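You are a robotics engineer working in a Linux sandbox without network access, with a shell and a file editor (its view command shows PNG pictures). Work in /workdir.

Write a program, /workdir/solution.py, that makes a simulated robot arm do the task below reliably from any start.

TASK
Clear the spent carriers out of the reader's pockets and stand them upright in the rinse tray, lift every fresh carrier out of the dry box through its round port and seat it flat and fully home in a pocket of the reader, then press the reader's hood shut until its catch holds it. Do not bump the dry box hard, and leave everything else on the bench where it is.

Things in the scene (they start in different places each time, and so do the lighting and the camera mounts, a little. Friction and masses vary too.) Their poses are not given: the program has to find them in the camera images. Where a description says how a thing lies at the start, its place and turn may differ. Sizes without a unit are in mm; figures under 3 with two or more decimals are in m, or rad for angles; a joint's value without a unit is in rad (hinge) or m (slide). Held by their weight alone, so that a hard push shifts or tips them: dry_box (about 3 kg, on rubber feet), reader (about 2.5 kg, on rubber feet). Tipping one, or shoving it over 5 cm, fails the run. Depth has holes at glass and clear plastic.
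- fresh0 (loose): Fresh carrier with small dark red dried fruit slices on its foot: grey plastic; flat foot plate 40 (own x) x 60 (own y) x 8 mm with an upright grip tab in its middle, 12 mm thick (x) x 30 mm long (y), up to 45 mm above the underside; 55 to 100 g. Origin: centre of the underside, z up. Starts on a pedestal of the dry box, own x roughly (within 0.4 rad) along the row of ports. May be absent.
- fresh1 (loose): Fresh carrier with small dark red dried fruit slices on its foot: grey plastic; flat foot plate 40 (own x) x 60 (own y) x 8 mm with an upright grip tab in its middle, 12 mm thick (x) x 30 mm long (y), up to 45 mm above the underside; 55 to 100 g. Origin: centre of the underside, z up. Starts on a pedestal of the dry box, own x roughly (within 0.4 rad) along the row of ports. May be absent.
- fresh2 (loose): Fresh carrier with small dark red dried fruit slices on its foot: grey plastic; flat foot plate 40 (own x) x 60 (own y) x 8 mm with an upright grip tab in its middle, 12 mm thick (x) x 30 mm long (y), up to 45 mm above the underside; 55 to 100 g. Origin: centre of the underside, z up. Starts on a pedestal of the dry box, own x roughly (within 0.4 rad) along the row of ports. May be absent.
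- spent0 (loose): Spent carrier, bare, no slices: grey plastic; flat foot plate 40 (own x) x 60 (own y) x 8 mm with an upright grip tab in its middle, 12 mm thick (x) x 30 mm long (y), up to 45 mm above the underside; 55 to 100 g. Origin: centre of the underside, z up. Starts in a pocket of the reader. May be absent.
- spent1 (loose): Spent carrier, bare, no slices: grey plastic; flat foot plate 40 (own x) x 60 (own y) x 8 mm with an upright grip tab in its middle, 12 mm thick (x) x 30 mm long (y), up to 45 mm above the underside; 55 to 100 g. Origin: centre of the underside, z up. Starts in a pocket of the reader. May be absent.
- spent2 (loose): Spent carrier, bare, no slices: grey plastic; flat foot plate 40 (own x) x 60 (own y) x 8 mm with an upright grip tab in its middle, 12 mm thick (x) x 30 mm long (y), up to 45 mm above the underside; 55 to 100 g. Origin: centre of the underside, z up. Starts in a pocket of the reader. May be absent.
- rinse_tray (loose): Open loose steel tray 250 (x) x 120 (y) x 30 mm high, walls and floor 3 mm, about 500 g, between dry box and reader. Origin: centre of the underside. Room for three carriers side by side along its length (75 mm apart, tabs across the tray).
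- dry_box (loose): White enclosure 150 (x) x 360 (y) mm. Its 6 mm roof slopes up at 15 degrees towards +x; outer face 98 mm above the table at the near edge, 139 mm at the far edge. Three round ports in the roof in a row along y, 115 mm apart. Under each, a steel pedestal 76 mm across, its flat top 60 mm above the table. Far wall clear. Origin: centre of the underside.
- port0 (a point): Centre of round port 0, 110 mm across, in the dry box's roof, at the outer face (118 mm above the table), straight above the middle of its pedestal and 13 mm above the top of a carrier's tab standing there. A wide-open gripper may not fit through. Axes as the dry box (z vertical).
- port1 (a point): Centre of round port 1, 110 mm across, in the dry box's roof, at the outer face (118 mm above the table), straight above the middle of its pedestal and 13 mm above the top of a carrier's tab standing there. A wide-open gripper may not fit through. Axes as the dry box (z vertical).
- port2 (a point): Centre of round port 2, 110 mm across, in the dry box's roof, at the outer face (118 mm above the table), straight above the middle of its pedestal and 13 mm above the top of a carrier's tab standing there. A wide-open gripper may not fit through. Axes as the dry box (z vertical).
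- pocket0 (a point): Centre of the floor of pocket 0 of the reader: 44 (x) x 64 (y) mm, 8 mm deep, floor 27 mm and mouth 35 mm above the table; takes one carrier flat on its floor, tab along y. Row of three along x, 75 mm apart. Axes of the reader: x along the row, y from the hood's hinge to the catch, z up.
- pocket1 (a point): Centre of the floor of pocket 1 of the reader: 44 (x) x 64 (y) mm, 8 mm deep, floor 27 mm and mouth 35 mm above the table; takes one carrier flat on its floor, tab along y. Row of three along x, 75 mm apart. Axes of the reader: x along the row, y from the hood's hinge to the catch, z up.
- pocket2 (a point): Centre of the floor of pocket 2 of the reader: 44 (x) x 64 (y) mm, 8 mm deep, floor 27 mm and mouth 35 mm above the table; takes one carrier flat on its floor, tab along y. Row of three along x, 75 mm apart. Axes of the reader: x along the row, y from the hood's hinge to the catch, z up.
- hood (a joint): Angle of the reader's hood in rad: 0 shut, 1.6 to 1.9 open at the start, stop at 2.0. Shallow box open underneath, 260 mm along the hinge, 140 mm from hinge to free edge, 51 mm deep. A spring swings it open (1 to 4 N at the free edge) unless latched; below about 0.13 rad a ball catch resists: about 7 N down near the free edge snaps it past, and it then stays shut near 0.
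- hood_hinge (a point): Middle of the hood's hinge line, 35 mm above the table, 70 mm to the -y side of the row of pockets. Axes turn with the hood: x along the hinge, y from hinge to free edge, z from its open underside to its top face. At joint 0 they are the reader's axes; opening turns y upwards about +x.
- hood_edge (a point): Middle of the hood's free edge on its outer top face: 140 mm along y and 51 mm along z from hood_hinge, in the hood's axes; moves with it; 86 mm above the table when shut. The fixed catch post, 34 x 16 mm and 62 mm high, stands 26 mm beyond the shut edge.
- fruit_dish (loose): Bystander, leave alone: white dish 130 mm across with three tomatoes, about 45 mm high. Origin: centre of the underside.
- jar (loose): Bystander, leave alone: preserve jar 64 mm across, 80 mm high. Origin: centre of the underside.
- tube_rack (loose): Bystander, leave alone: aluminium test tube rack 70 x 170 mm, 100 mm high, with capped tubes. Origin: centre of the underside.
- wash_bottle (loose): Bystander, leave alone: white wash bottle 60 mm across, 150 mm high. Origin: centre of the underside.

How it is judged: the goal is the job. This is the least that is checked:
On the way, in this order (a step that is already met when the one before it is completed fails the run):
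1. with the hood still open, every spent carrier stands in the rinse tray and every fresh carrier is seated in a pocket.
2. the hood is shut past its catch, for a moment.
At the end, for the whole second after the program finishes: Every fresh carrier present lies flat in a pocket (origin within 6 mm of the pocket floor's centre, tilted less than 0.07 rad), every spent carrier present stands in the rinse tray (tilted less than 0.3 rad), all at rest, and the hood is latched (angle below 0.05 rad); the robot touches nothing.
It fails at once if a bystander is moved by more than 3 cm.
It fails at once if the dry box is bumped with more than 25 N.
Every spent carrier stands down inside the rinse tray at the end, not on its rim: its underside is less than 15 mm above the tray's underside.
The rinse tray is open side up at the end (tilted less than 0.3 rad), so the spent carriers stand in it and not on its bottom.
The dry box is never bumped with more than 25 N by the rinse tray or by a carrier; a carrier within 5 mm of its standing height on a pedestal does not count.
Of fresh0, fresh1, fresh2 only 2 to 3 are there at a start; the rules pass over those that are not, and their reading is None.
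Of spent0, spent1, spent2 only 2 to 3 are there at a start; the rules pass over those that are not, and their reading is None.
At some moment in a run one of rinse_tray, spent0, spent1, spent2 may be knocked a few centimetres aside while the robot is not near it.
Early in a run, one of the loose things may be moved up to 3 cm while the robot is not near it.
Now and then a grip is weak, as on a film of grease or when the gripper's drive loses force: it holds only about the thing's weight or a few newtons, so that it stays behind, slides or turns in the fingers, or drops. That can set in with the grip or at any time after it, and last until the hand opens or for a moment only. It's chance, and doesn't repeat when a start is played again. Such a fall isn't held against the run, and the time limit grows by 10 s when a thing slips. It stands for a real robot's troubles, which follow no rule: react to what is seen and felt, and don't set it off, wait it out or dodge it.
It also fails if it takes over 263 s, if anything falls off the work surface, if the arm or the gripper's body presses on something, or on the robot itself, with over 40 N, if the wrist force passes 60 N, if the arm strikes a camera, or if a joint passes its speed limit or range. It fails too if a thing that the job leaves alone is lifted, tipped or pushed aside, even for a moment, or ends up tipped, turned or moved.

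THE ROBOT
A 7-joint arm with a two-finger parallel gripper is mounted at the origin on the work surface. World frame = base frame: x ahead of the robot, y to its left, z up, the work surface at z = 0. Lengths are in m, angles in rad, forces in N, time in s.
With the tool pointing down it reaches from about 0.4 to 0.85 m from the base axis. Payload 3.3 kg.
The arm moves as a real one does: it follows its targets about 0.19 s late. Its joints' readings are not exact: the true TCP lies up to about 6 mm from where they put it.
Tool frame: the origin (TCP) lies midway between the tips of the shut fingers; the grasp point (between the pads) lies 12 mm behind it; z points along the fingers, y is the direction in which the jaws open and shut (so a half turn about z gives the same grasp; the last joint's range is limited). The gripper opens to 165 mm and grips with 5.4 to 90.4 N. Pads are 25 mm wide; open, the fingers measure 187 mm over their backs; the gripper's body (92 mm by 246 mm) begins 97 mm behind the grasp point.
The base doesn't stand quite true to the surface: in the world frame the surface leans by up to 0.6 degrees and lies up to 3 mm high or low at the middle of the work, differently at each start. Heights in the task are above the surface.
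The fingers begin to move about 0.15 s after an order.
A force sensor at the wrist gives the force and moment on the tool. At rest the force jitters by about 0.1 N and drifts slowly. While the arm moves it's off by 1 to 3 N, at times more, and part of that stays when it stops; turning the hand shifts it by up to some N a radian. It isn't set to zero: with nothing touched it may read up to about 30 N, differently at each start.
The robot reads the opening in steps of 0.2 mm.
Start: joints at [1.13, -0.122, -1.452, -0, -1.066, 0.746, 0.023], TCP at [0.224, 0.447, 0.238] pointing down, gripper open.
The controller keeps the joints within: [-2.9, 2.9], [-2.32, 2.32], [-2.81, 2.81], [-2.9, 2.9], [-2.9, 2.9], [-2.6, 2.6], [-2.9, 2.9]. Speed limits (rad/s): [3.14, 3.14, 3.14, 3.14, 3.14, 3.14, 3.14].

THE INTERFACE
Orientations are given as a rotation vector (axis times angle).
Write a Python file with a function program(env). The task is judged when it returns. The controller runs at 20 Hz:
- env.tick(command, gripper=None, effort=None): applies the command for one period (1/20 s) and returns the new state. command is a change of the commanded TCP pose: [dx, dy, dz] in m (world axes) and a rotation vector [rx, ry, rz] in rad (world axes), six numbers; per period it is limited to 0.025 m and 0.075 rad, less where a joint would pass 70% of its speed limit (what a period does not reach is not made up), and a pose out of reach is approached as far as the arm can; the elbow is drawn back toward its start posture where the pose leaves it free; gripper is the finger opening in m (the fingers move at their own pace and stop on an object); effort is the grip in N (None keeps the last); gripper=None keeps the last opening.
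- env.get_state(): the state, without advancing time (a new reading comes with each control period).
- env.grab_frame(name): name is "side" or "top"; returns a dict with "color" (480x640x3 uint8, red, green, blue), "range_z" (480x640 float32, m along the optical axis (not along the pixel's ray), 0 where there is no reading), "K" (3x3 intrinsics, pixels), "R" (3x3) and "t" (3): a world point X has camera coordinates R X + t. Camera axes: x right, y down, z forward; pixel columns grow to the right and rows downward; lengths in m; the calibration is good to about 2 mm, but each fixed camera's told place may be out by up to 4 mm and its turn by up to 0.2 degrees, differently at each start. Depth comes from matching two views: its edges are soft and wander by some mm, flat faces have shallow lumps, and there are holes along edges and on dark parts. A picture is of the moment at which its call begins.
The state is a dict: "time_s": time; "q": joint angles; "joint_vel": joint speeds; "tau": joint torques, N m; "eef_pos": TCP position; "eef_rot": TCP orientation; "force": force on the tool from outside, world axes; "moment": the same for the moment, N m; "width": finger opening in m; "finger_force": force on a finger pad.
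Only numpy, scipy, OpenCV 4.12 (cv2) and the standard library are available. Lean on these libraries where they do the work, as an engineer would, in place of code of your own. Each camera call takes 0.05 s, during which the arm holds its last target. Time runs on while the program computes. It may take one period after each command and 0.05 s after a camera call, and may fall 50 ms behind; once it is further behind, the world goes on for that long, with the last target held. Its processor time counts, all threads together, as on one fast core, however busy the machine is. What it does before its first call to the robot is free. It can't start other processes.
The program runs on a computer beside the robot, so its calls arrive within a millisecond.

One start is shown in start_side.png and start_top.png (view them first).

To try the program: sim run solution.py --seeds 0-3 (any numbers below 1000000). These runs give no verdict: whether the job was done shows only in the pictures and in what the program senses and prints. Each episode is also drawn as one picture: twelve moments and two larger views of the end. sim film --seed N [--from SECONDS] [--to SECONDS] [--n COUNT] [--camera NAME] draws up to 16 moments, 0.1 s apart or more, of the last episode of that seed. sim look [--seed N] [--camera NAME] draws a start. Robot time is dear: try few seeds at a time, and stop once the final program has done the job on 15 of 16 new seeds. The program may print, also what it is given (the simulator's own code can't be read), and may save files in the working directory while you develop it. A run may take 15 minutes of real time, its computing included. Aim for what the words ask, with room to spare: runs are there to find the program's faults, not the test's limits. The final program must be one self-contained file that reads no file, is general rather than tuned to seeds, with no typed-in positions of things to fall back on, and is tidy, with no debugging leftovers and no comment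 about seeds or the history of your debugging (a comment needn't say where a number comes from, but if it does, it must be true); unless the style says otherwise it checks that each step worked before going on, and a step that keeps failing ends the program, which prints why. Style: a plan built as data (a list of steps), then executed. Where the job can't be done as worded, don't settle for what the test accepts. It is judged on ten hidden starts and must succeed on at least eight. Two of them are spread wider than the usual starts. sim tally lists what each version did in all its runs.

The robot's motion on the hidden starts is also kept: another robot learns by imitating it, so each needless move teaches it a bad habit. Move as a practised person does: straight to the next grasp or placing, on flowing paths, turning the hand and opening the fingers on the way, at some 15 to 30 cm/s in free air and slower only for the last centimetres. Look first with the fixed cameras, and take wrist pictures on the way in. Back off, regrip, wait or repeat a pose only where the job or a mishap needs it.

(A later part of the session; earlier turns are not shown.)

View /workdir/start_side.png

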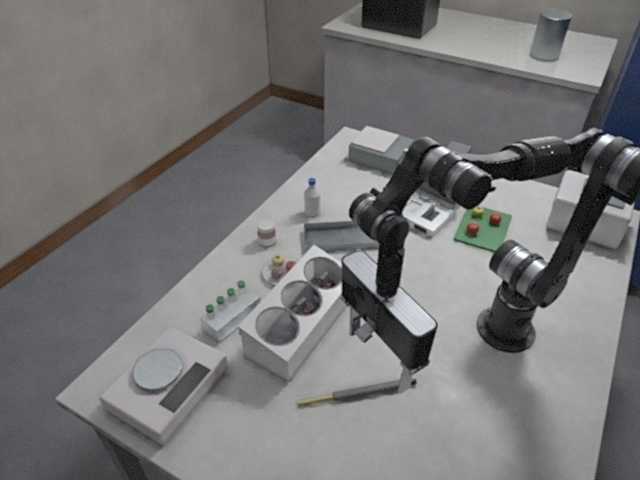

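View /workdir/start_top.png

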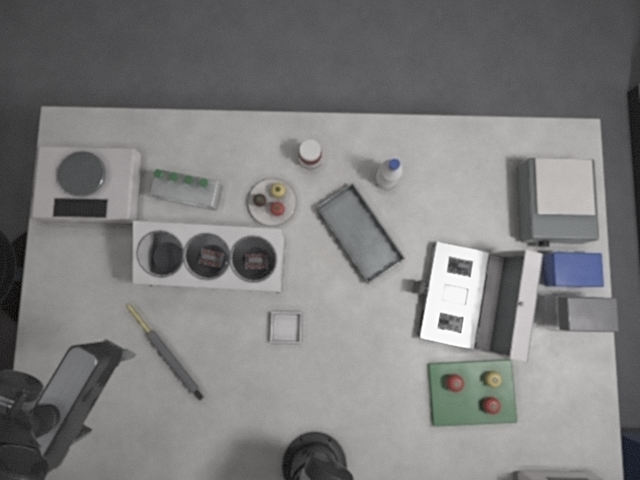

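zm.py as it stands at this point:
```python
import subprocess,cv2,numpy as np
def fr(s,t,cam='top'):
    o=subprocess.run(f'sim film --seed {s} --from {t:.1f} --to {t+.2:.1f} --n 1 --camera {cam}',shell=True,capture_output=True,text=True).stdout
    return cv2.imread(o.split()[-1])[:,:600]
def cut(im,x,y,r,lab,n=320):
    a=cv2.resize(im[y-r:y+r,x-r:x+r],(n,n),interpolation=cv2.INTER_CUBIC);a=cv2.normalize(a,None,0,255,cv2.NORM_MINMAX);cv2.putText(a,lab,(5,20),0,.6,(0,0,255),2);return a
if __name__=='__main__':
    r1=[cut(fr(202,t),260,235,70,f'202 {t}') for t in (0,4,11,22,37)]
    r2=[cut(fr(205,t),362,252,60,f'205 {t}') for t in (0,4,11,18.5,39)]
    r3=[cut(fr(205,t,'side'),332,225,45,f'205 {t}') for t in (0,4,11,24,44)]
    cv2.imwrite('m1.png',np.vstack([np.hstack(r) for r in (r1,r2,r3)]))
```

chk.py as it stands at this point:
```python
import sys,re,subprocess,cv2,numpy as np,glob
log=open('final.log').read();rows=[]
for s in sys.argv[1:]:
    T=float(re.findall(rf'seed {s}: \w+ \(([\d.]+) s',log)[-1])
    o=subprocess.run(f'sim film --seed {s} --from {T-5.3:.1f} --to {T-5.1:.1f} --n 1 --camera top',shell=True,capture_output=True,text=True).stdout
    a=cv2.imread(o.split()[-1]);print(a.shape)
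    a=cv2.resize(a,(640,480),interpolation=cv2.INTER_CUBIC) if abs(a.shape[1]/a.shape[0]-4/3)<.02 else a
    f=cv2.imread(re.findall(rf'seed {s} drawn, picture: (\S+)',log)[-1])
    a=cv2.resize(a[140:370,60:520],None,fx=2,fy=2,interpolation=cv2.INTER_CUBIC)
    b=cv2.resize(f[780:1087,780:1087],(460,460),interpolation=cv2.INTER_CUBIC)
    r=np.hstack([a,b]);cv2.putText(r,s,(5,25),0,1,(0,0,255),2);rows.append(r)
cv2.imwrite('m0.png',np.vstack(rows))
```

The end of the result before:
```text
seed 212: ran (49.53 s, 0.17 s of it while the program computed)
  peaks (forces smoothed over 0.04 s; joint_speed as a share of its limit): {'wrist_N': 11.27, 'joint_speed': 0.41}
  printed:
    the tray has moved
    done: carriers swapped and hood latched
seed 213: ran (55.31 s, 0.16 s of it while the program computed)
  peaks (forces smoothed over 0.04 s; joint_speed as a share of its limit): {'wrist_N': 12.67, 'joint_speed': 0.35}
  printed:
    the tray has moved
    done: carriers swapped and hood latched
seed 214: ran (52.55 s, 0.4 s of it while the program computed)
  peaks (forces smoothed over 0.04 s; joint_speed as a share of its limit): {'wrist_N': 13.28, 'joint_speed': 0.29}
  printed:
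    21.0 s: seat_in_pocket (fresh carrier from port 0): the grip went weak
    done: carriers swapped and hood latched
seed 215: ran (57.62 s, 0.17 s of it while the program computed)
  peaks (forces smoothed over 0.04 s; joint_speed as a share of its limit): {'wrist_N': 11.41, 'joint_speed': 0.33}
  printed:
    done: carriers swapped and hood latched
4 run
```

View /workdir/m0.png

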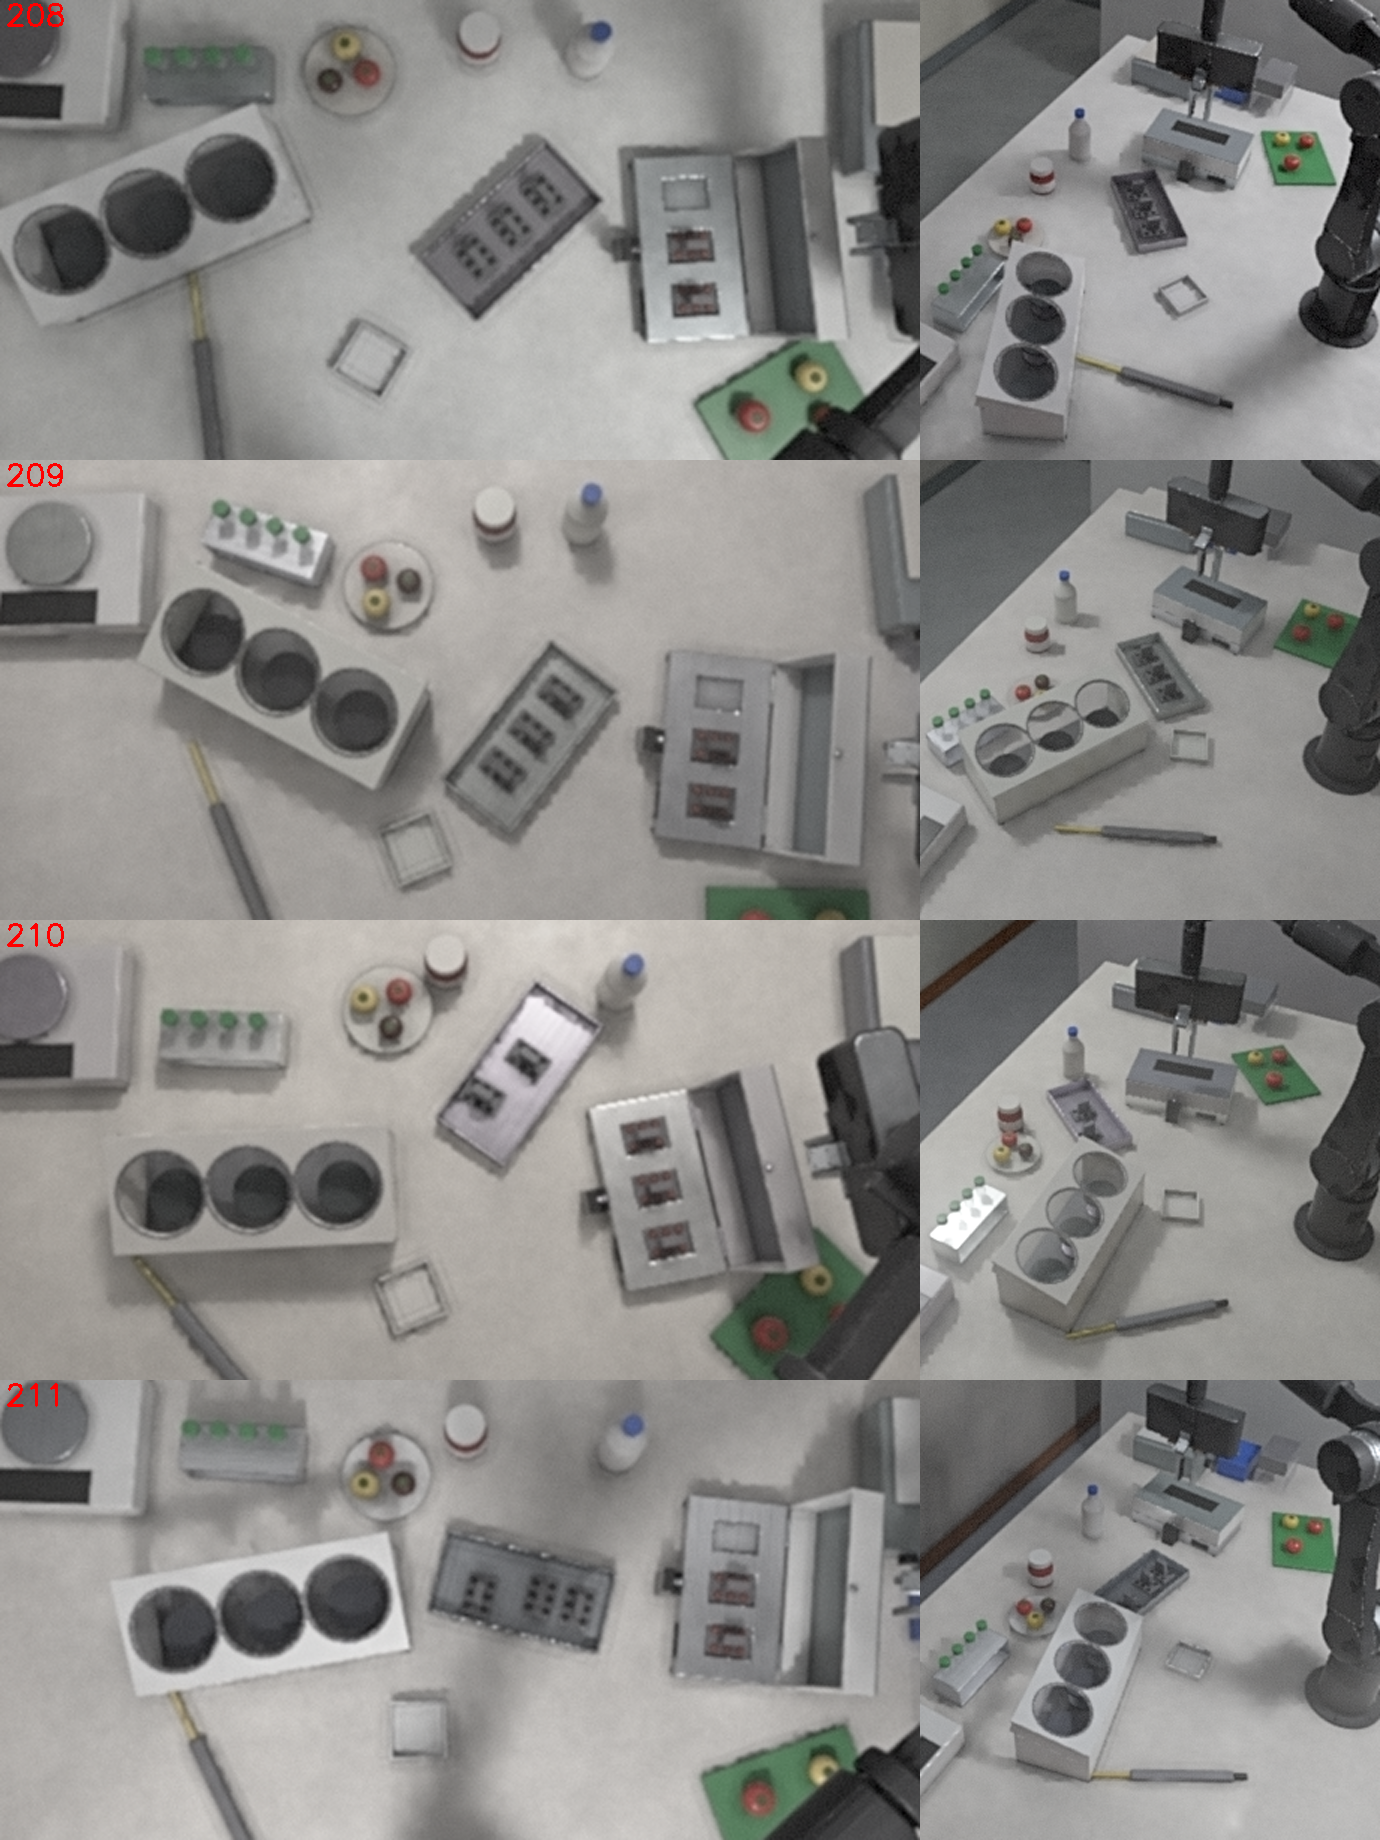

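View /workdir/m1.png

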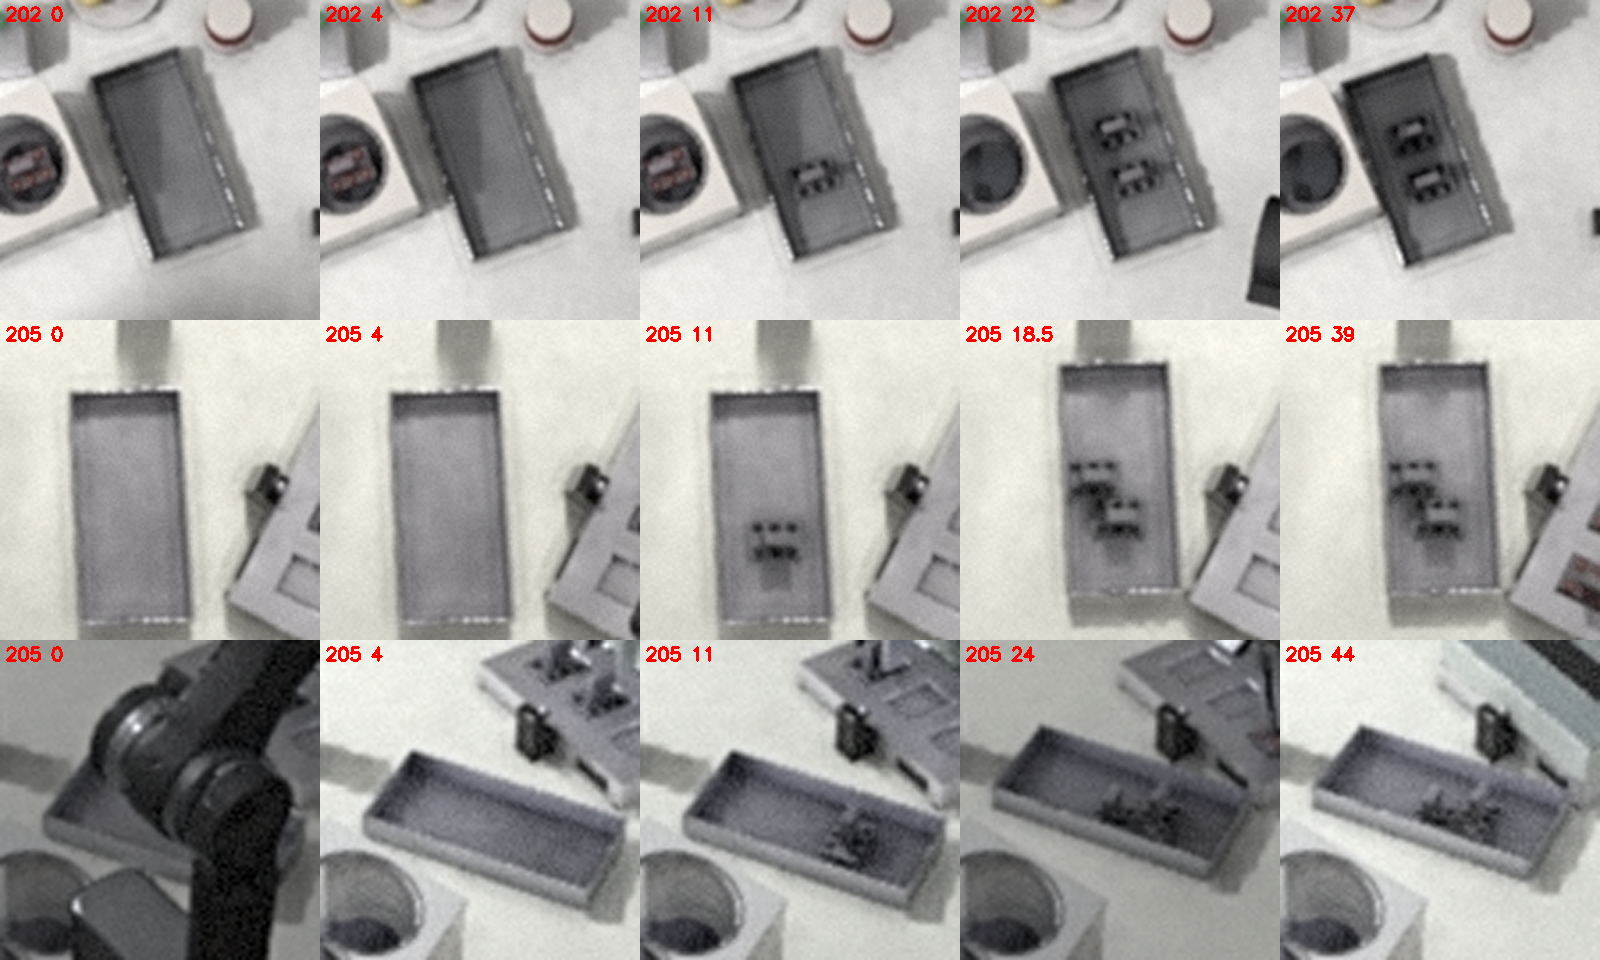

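```bash
cd /workdir && python3 chk.py 212 213 214 215 >/dev/null; python3 - <<'E'
from zm import *
ts=(11.5,12,12.5,13,13.4,13.8,14.2,15.5)
a=[cut(fr(205,t),372,252,90,f'{t}',400) for t in ts]
b=[cut(fr(205,t,'side'),340,200,75,f'{t}',400) for t in ts]
cv2.imwrite('m1.png',np.vstack([np.hstack(r) for r in (a[:4],b[:4],a[4:],b[4:])]))
E
```

View /workdir/m0.png

View /workdir/m1.png

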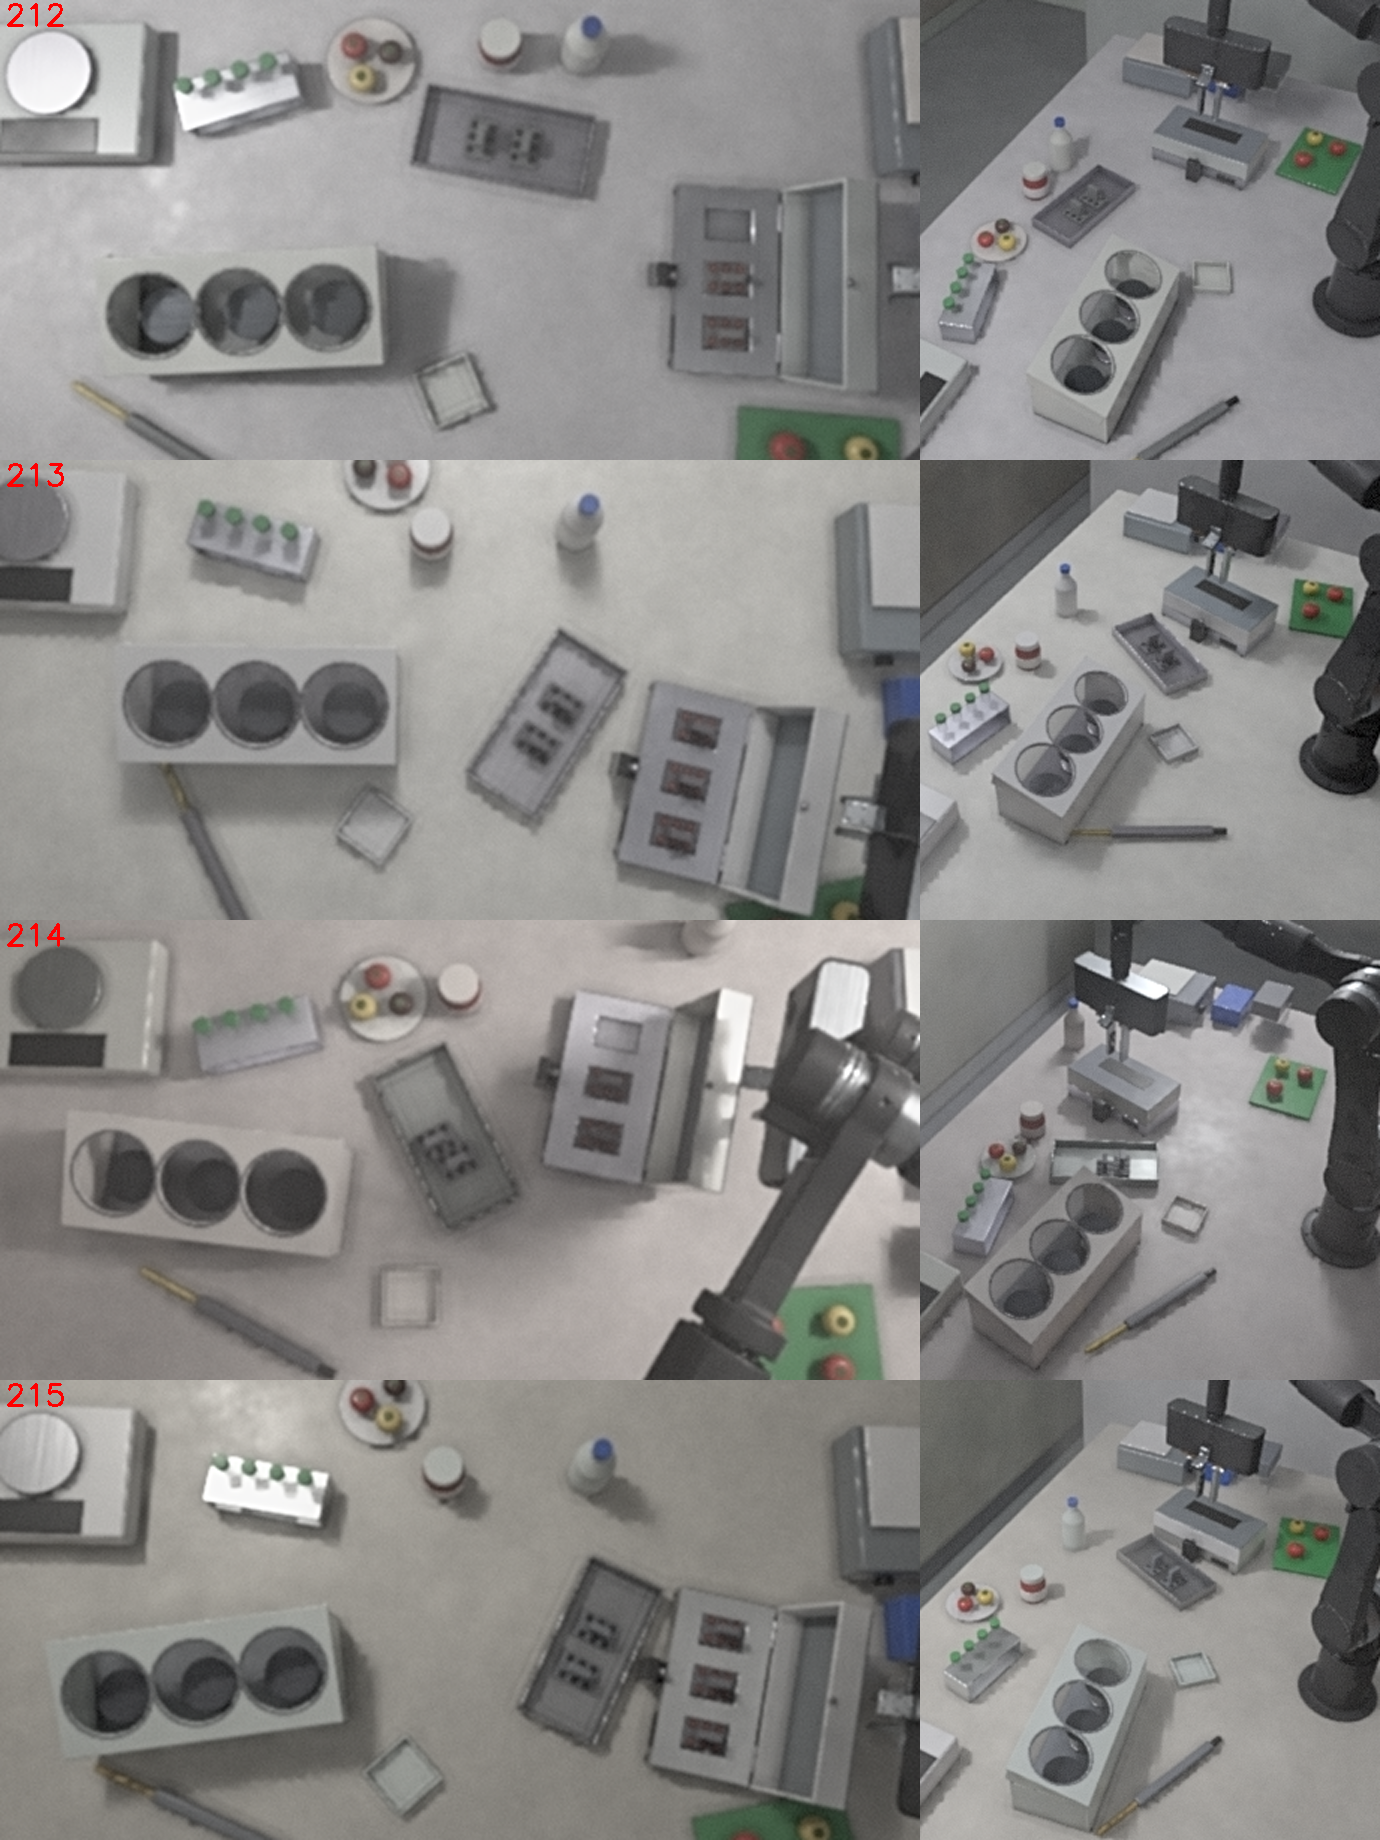

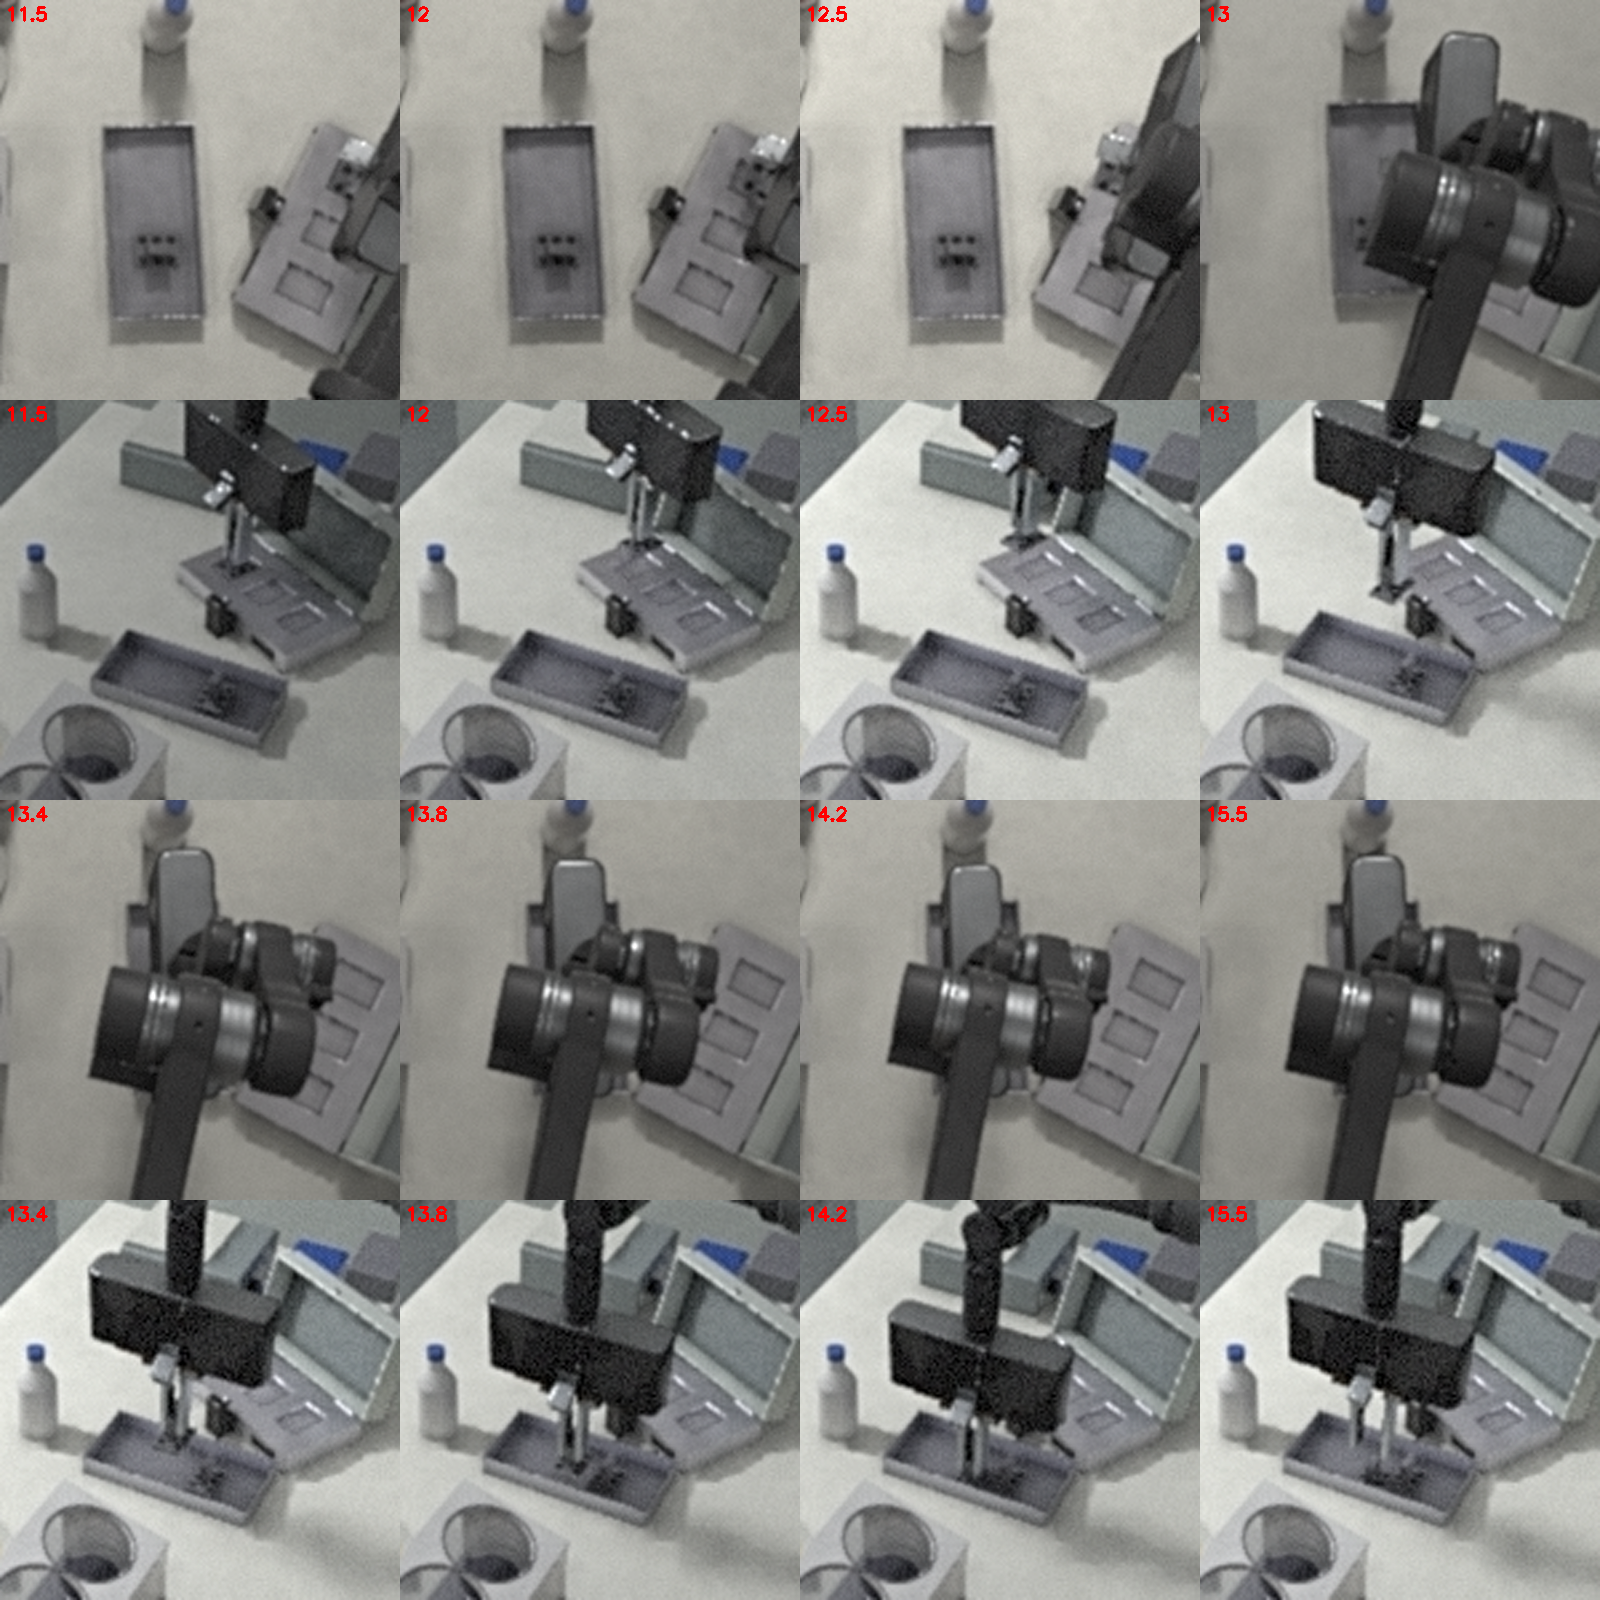

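```bash
cd /workdir && python3 - <<'E'
from zm import *
import re
ts=(11,19,30,47)
a=[cut(fr(214,t),282,252,45,f'{t}',400) for t in ts]
b=[cut(fr(214,t,'side'),303,265,45,f'{t}',400) for t in ts]
cv2.imwrite('m1.png',np.vstack([np.hstack(r) for r in (a,b)]))
log=open('final.log').read();ims=[]
def hp(im):
    g=cv2.GaussianBlur(im.mean(2).astype(np.float32),(0,0),.7);return np.clip(150*g/cv2.GaussianBlur(g,(0,0),10),0,255).astype(np.uint8)
for s in range(200,216):
    T=float(re.findall(rf'seed {s}: \w+ \(([\d.]+) s',log)[-1]);p,q=hp(fr(s,0)),hp(fr(s,T-5.3))
    im=np.dstack([q,q,p])[115:370,40:500].copy();cv2.putText(im,str(s),(5,20),0,.6,(0,0,255),2);ims.append(im)
cv2.imwrite('m0.png',np.vstack([np.hstack(ims[i:i+4]) for i in range(0,16,4)]))
E
sim tally | tail -8; md5sum solution.py
```

View /workdir/m0.png

View /workdir/m1.png

```text
version 13, dev.py: 4 runs, on seeds 17-20; peak wrist force 27 N, highest fall 140 mm, largest shift of a thing to be left alone 0 mm
version 14, dev.py: 8 runs, on seeds 100-107; peak wrist force 18 N, highest fall 0 mm, largest shift of a thing to be left alone 0 mm
version 15, dev.py: 4 runs, on seeds 110-113; peak wrist force 34 N, highest fall 1 mm, largest shift of a thing to be left alone 0 mm
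version 16, dev.py: 2 runs, on seeds 110,112; peak wrist force 17 N, highest fall 0 mm, largest shift of a thing to be left alone 0 mm
version 17, dev.py: 4 runs, on seeds 114-117; peak wrist force 17 N, highest fall 0 mm, largest shift of a thing to be left alone 0 mm
version 18, dev.py: 1 runs, on seeds 112; peak wrist force 16 N, highest fall 0 mm, largest shift of a thing to be left alone 0 mm
version 19, dev.py: 4 runs, on seeds 114-117; peak wrist force 14 N, highest fall 0 mm, largest shift of a thing to be left alone 0 mm
version 20, solution.py as it stands: 16 runs, on seeds 200-215; peak wrist force 17 N, highest fall 0 mm, largest shift of a thing to be left alone 0 mm
a9cacadd09684b48ad966def65bc2e44  solution.py
```

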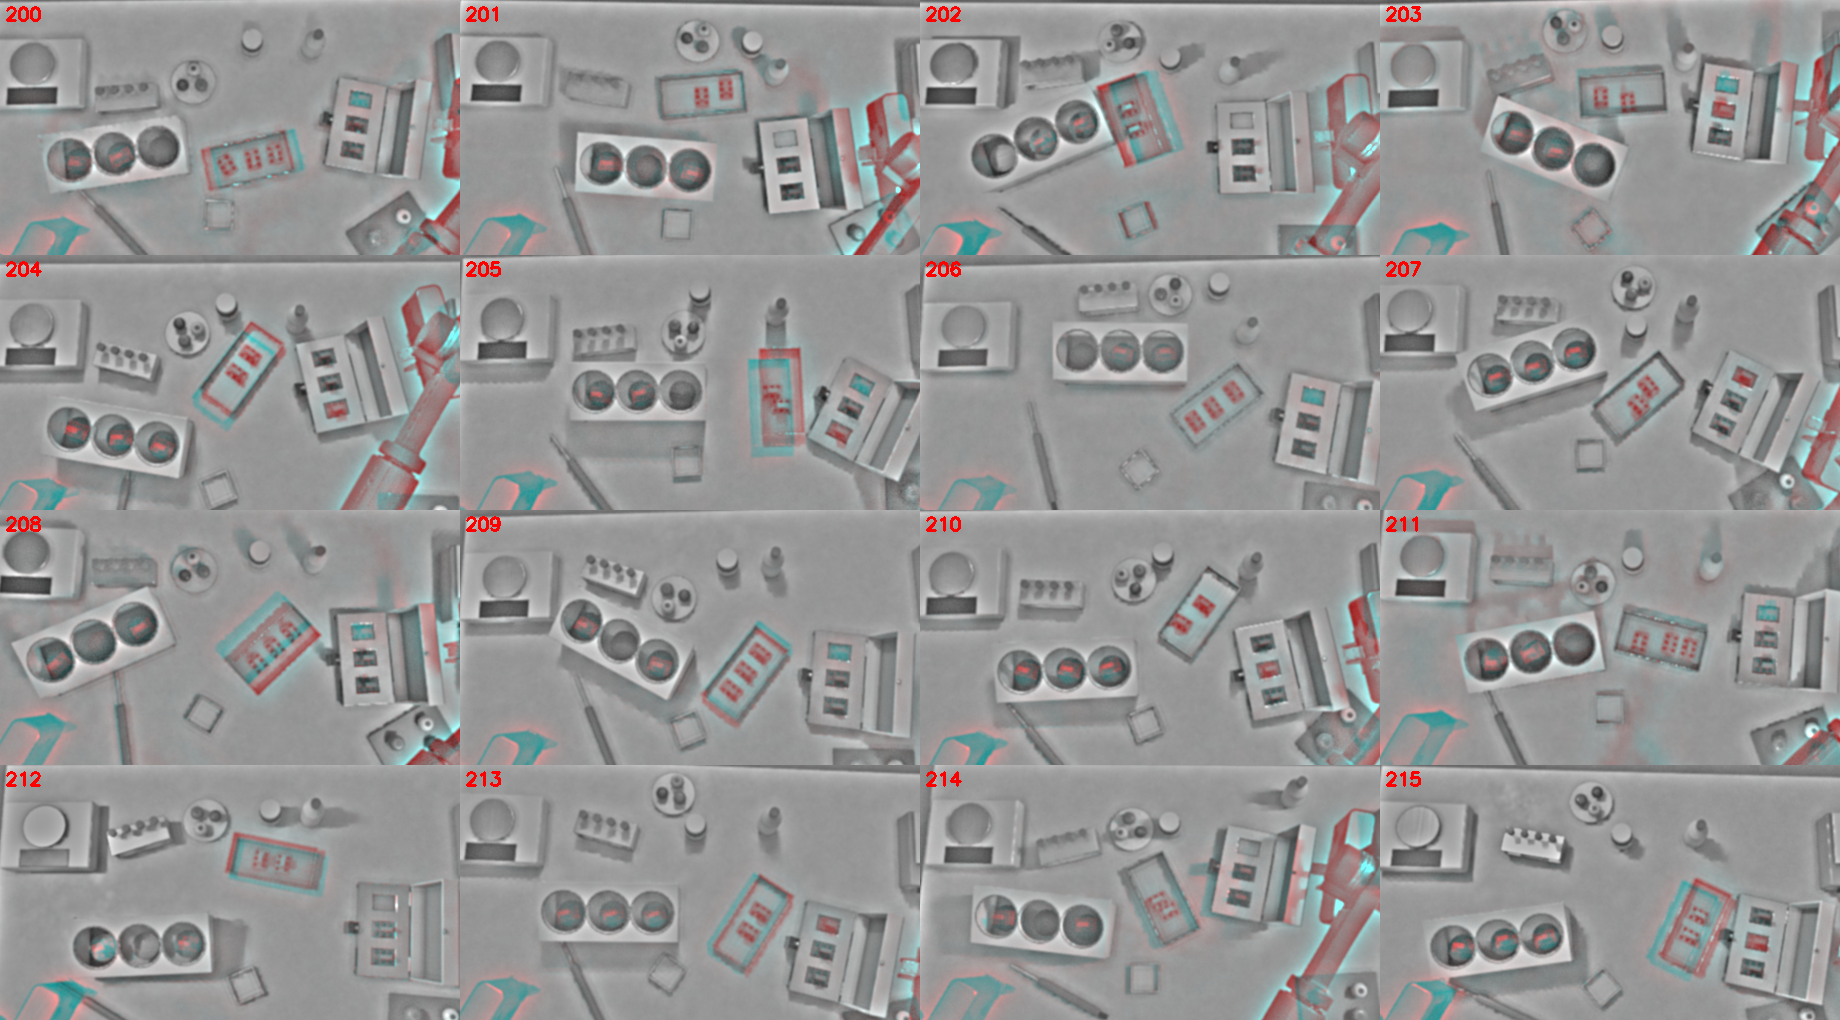

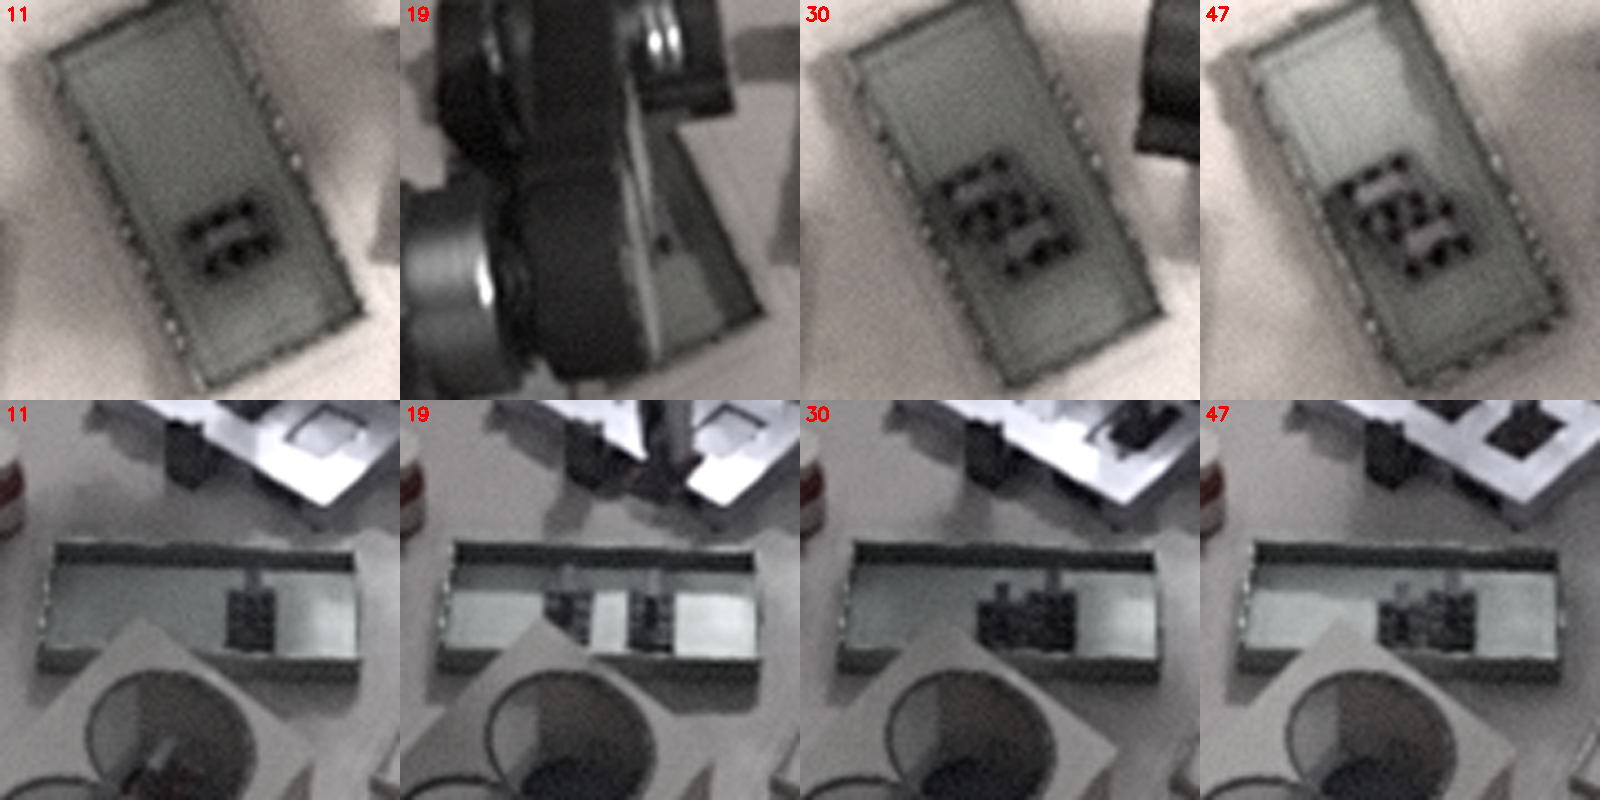

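```bash
cd /workdir && python3 - <<'E'
from zm import *
ts=(3,11,17,22,27,33,38,44,47,49,51,52.3)
a=[cut(fr(215,t,'side'),345,228,55,f'{t}',300) for t in ts]
cv2.imwrite('m1.png',np.vstack([np.hstack(a[:6]),np.hstack(a[6:])]))
E
```

View /workdir/m1.png

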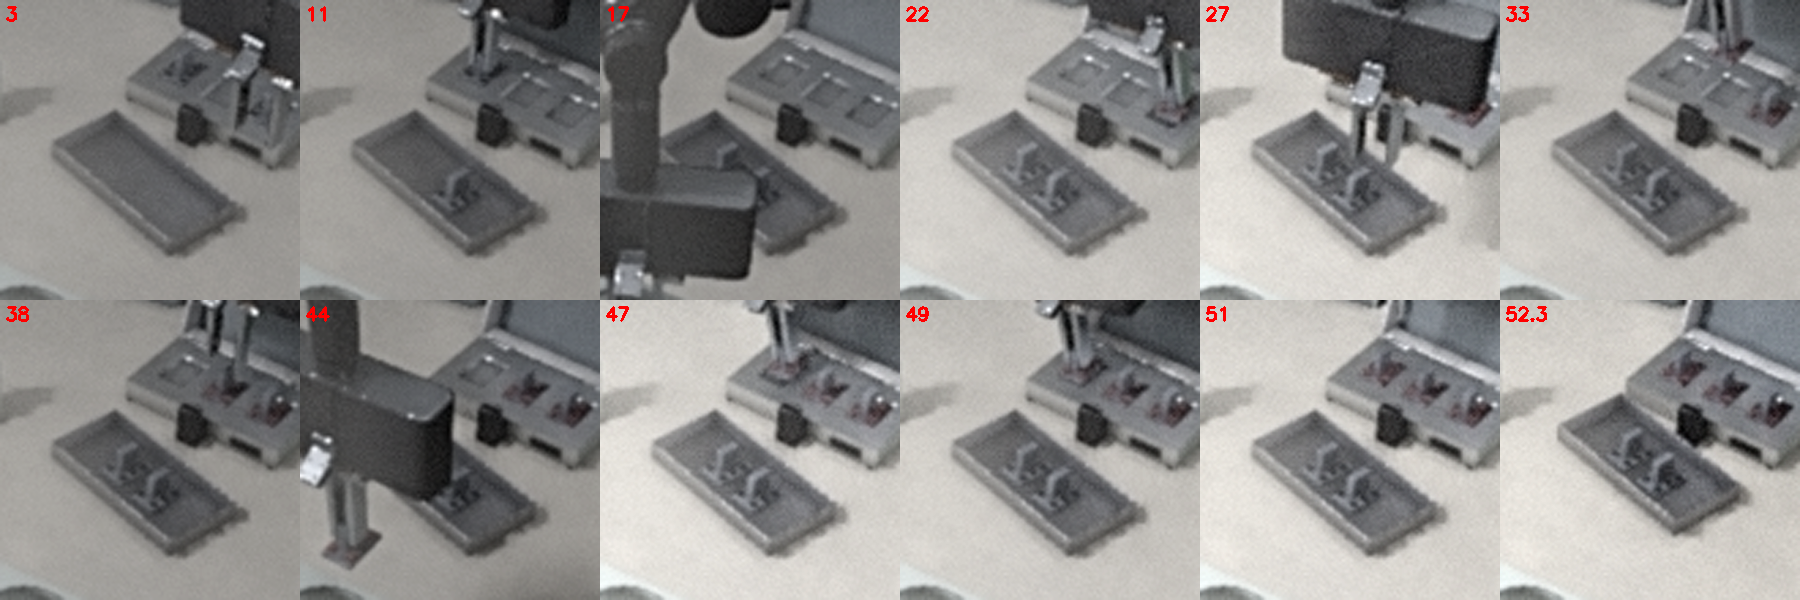

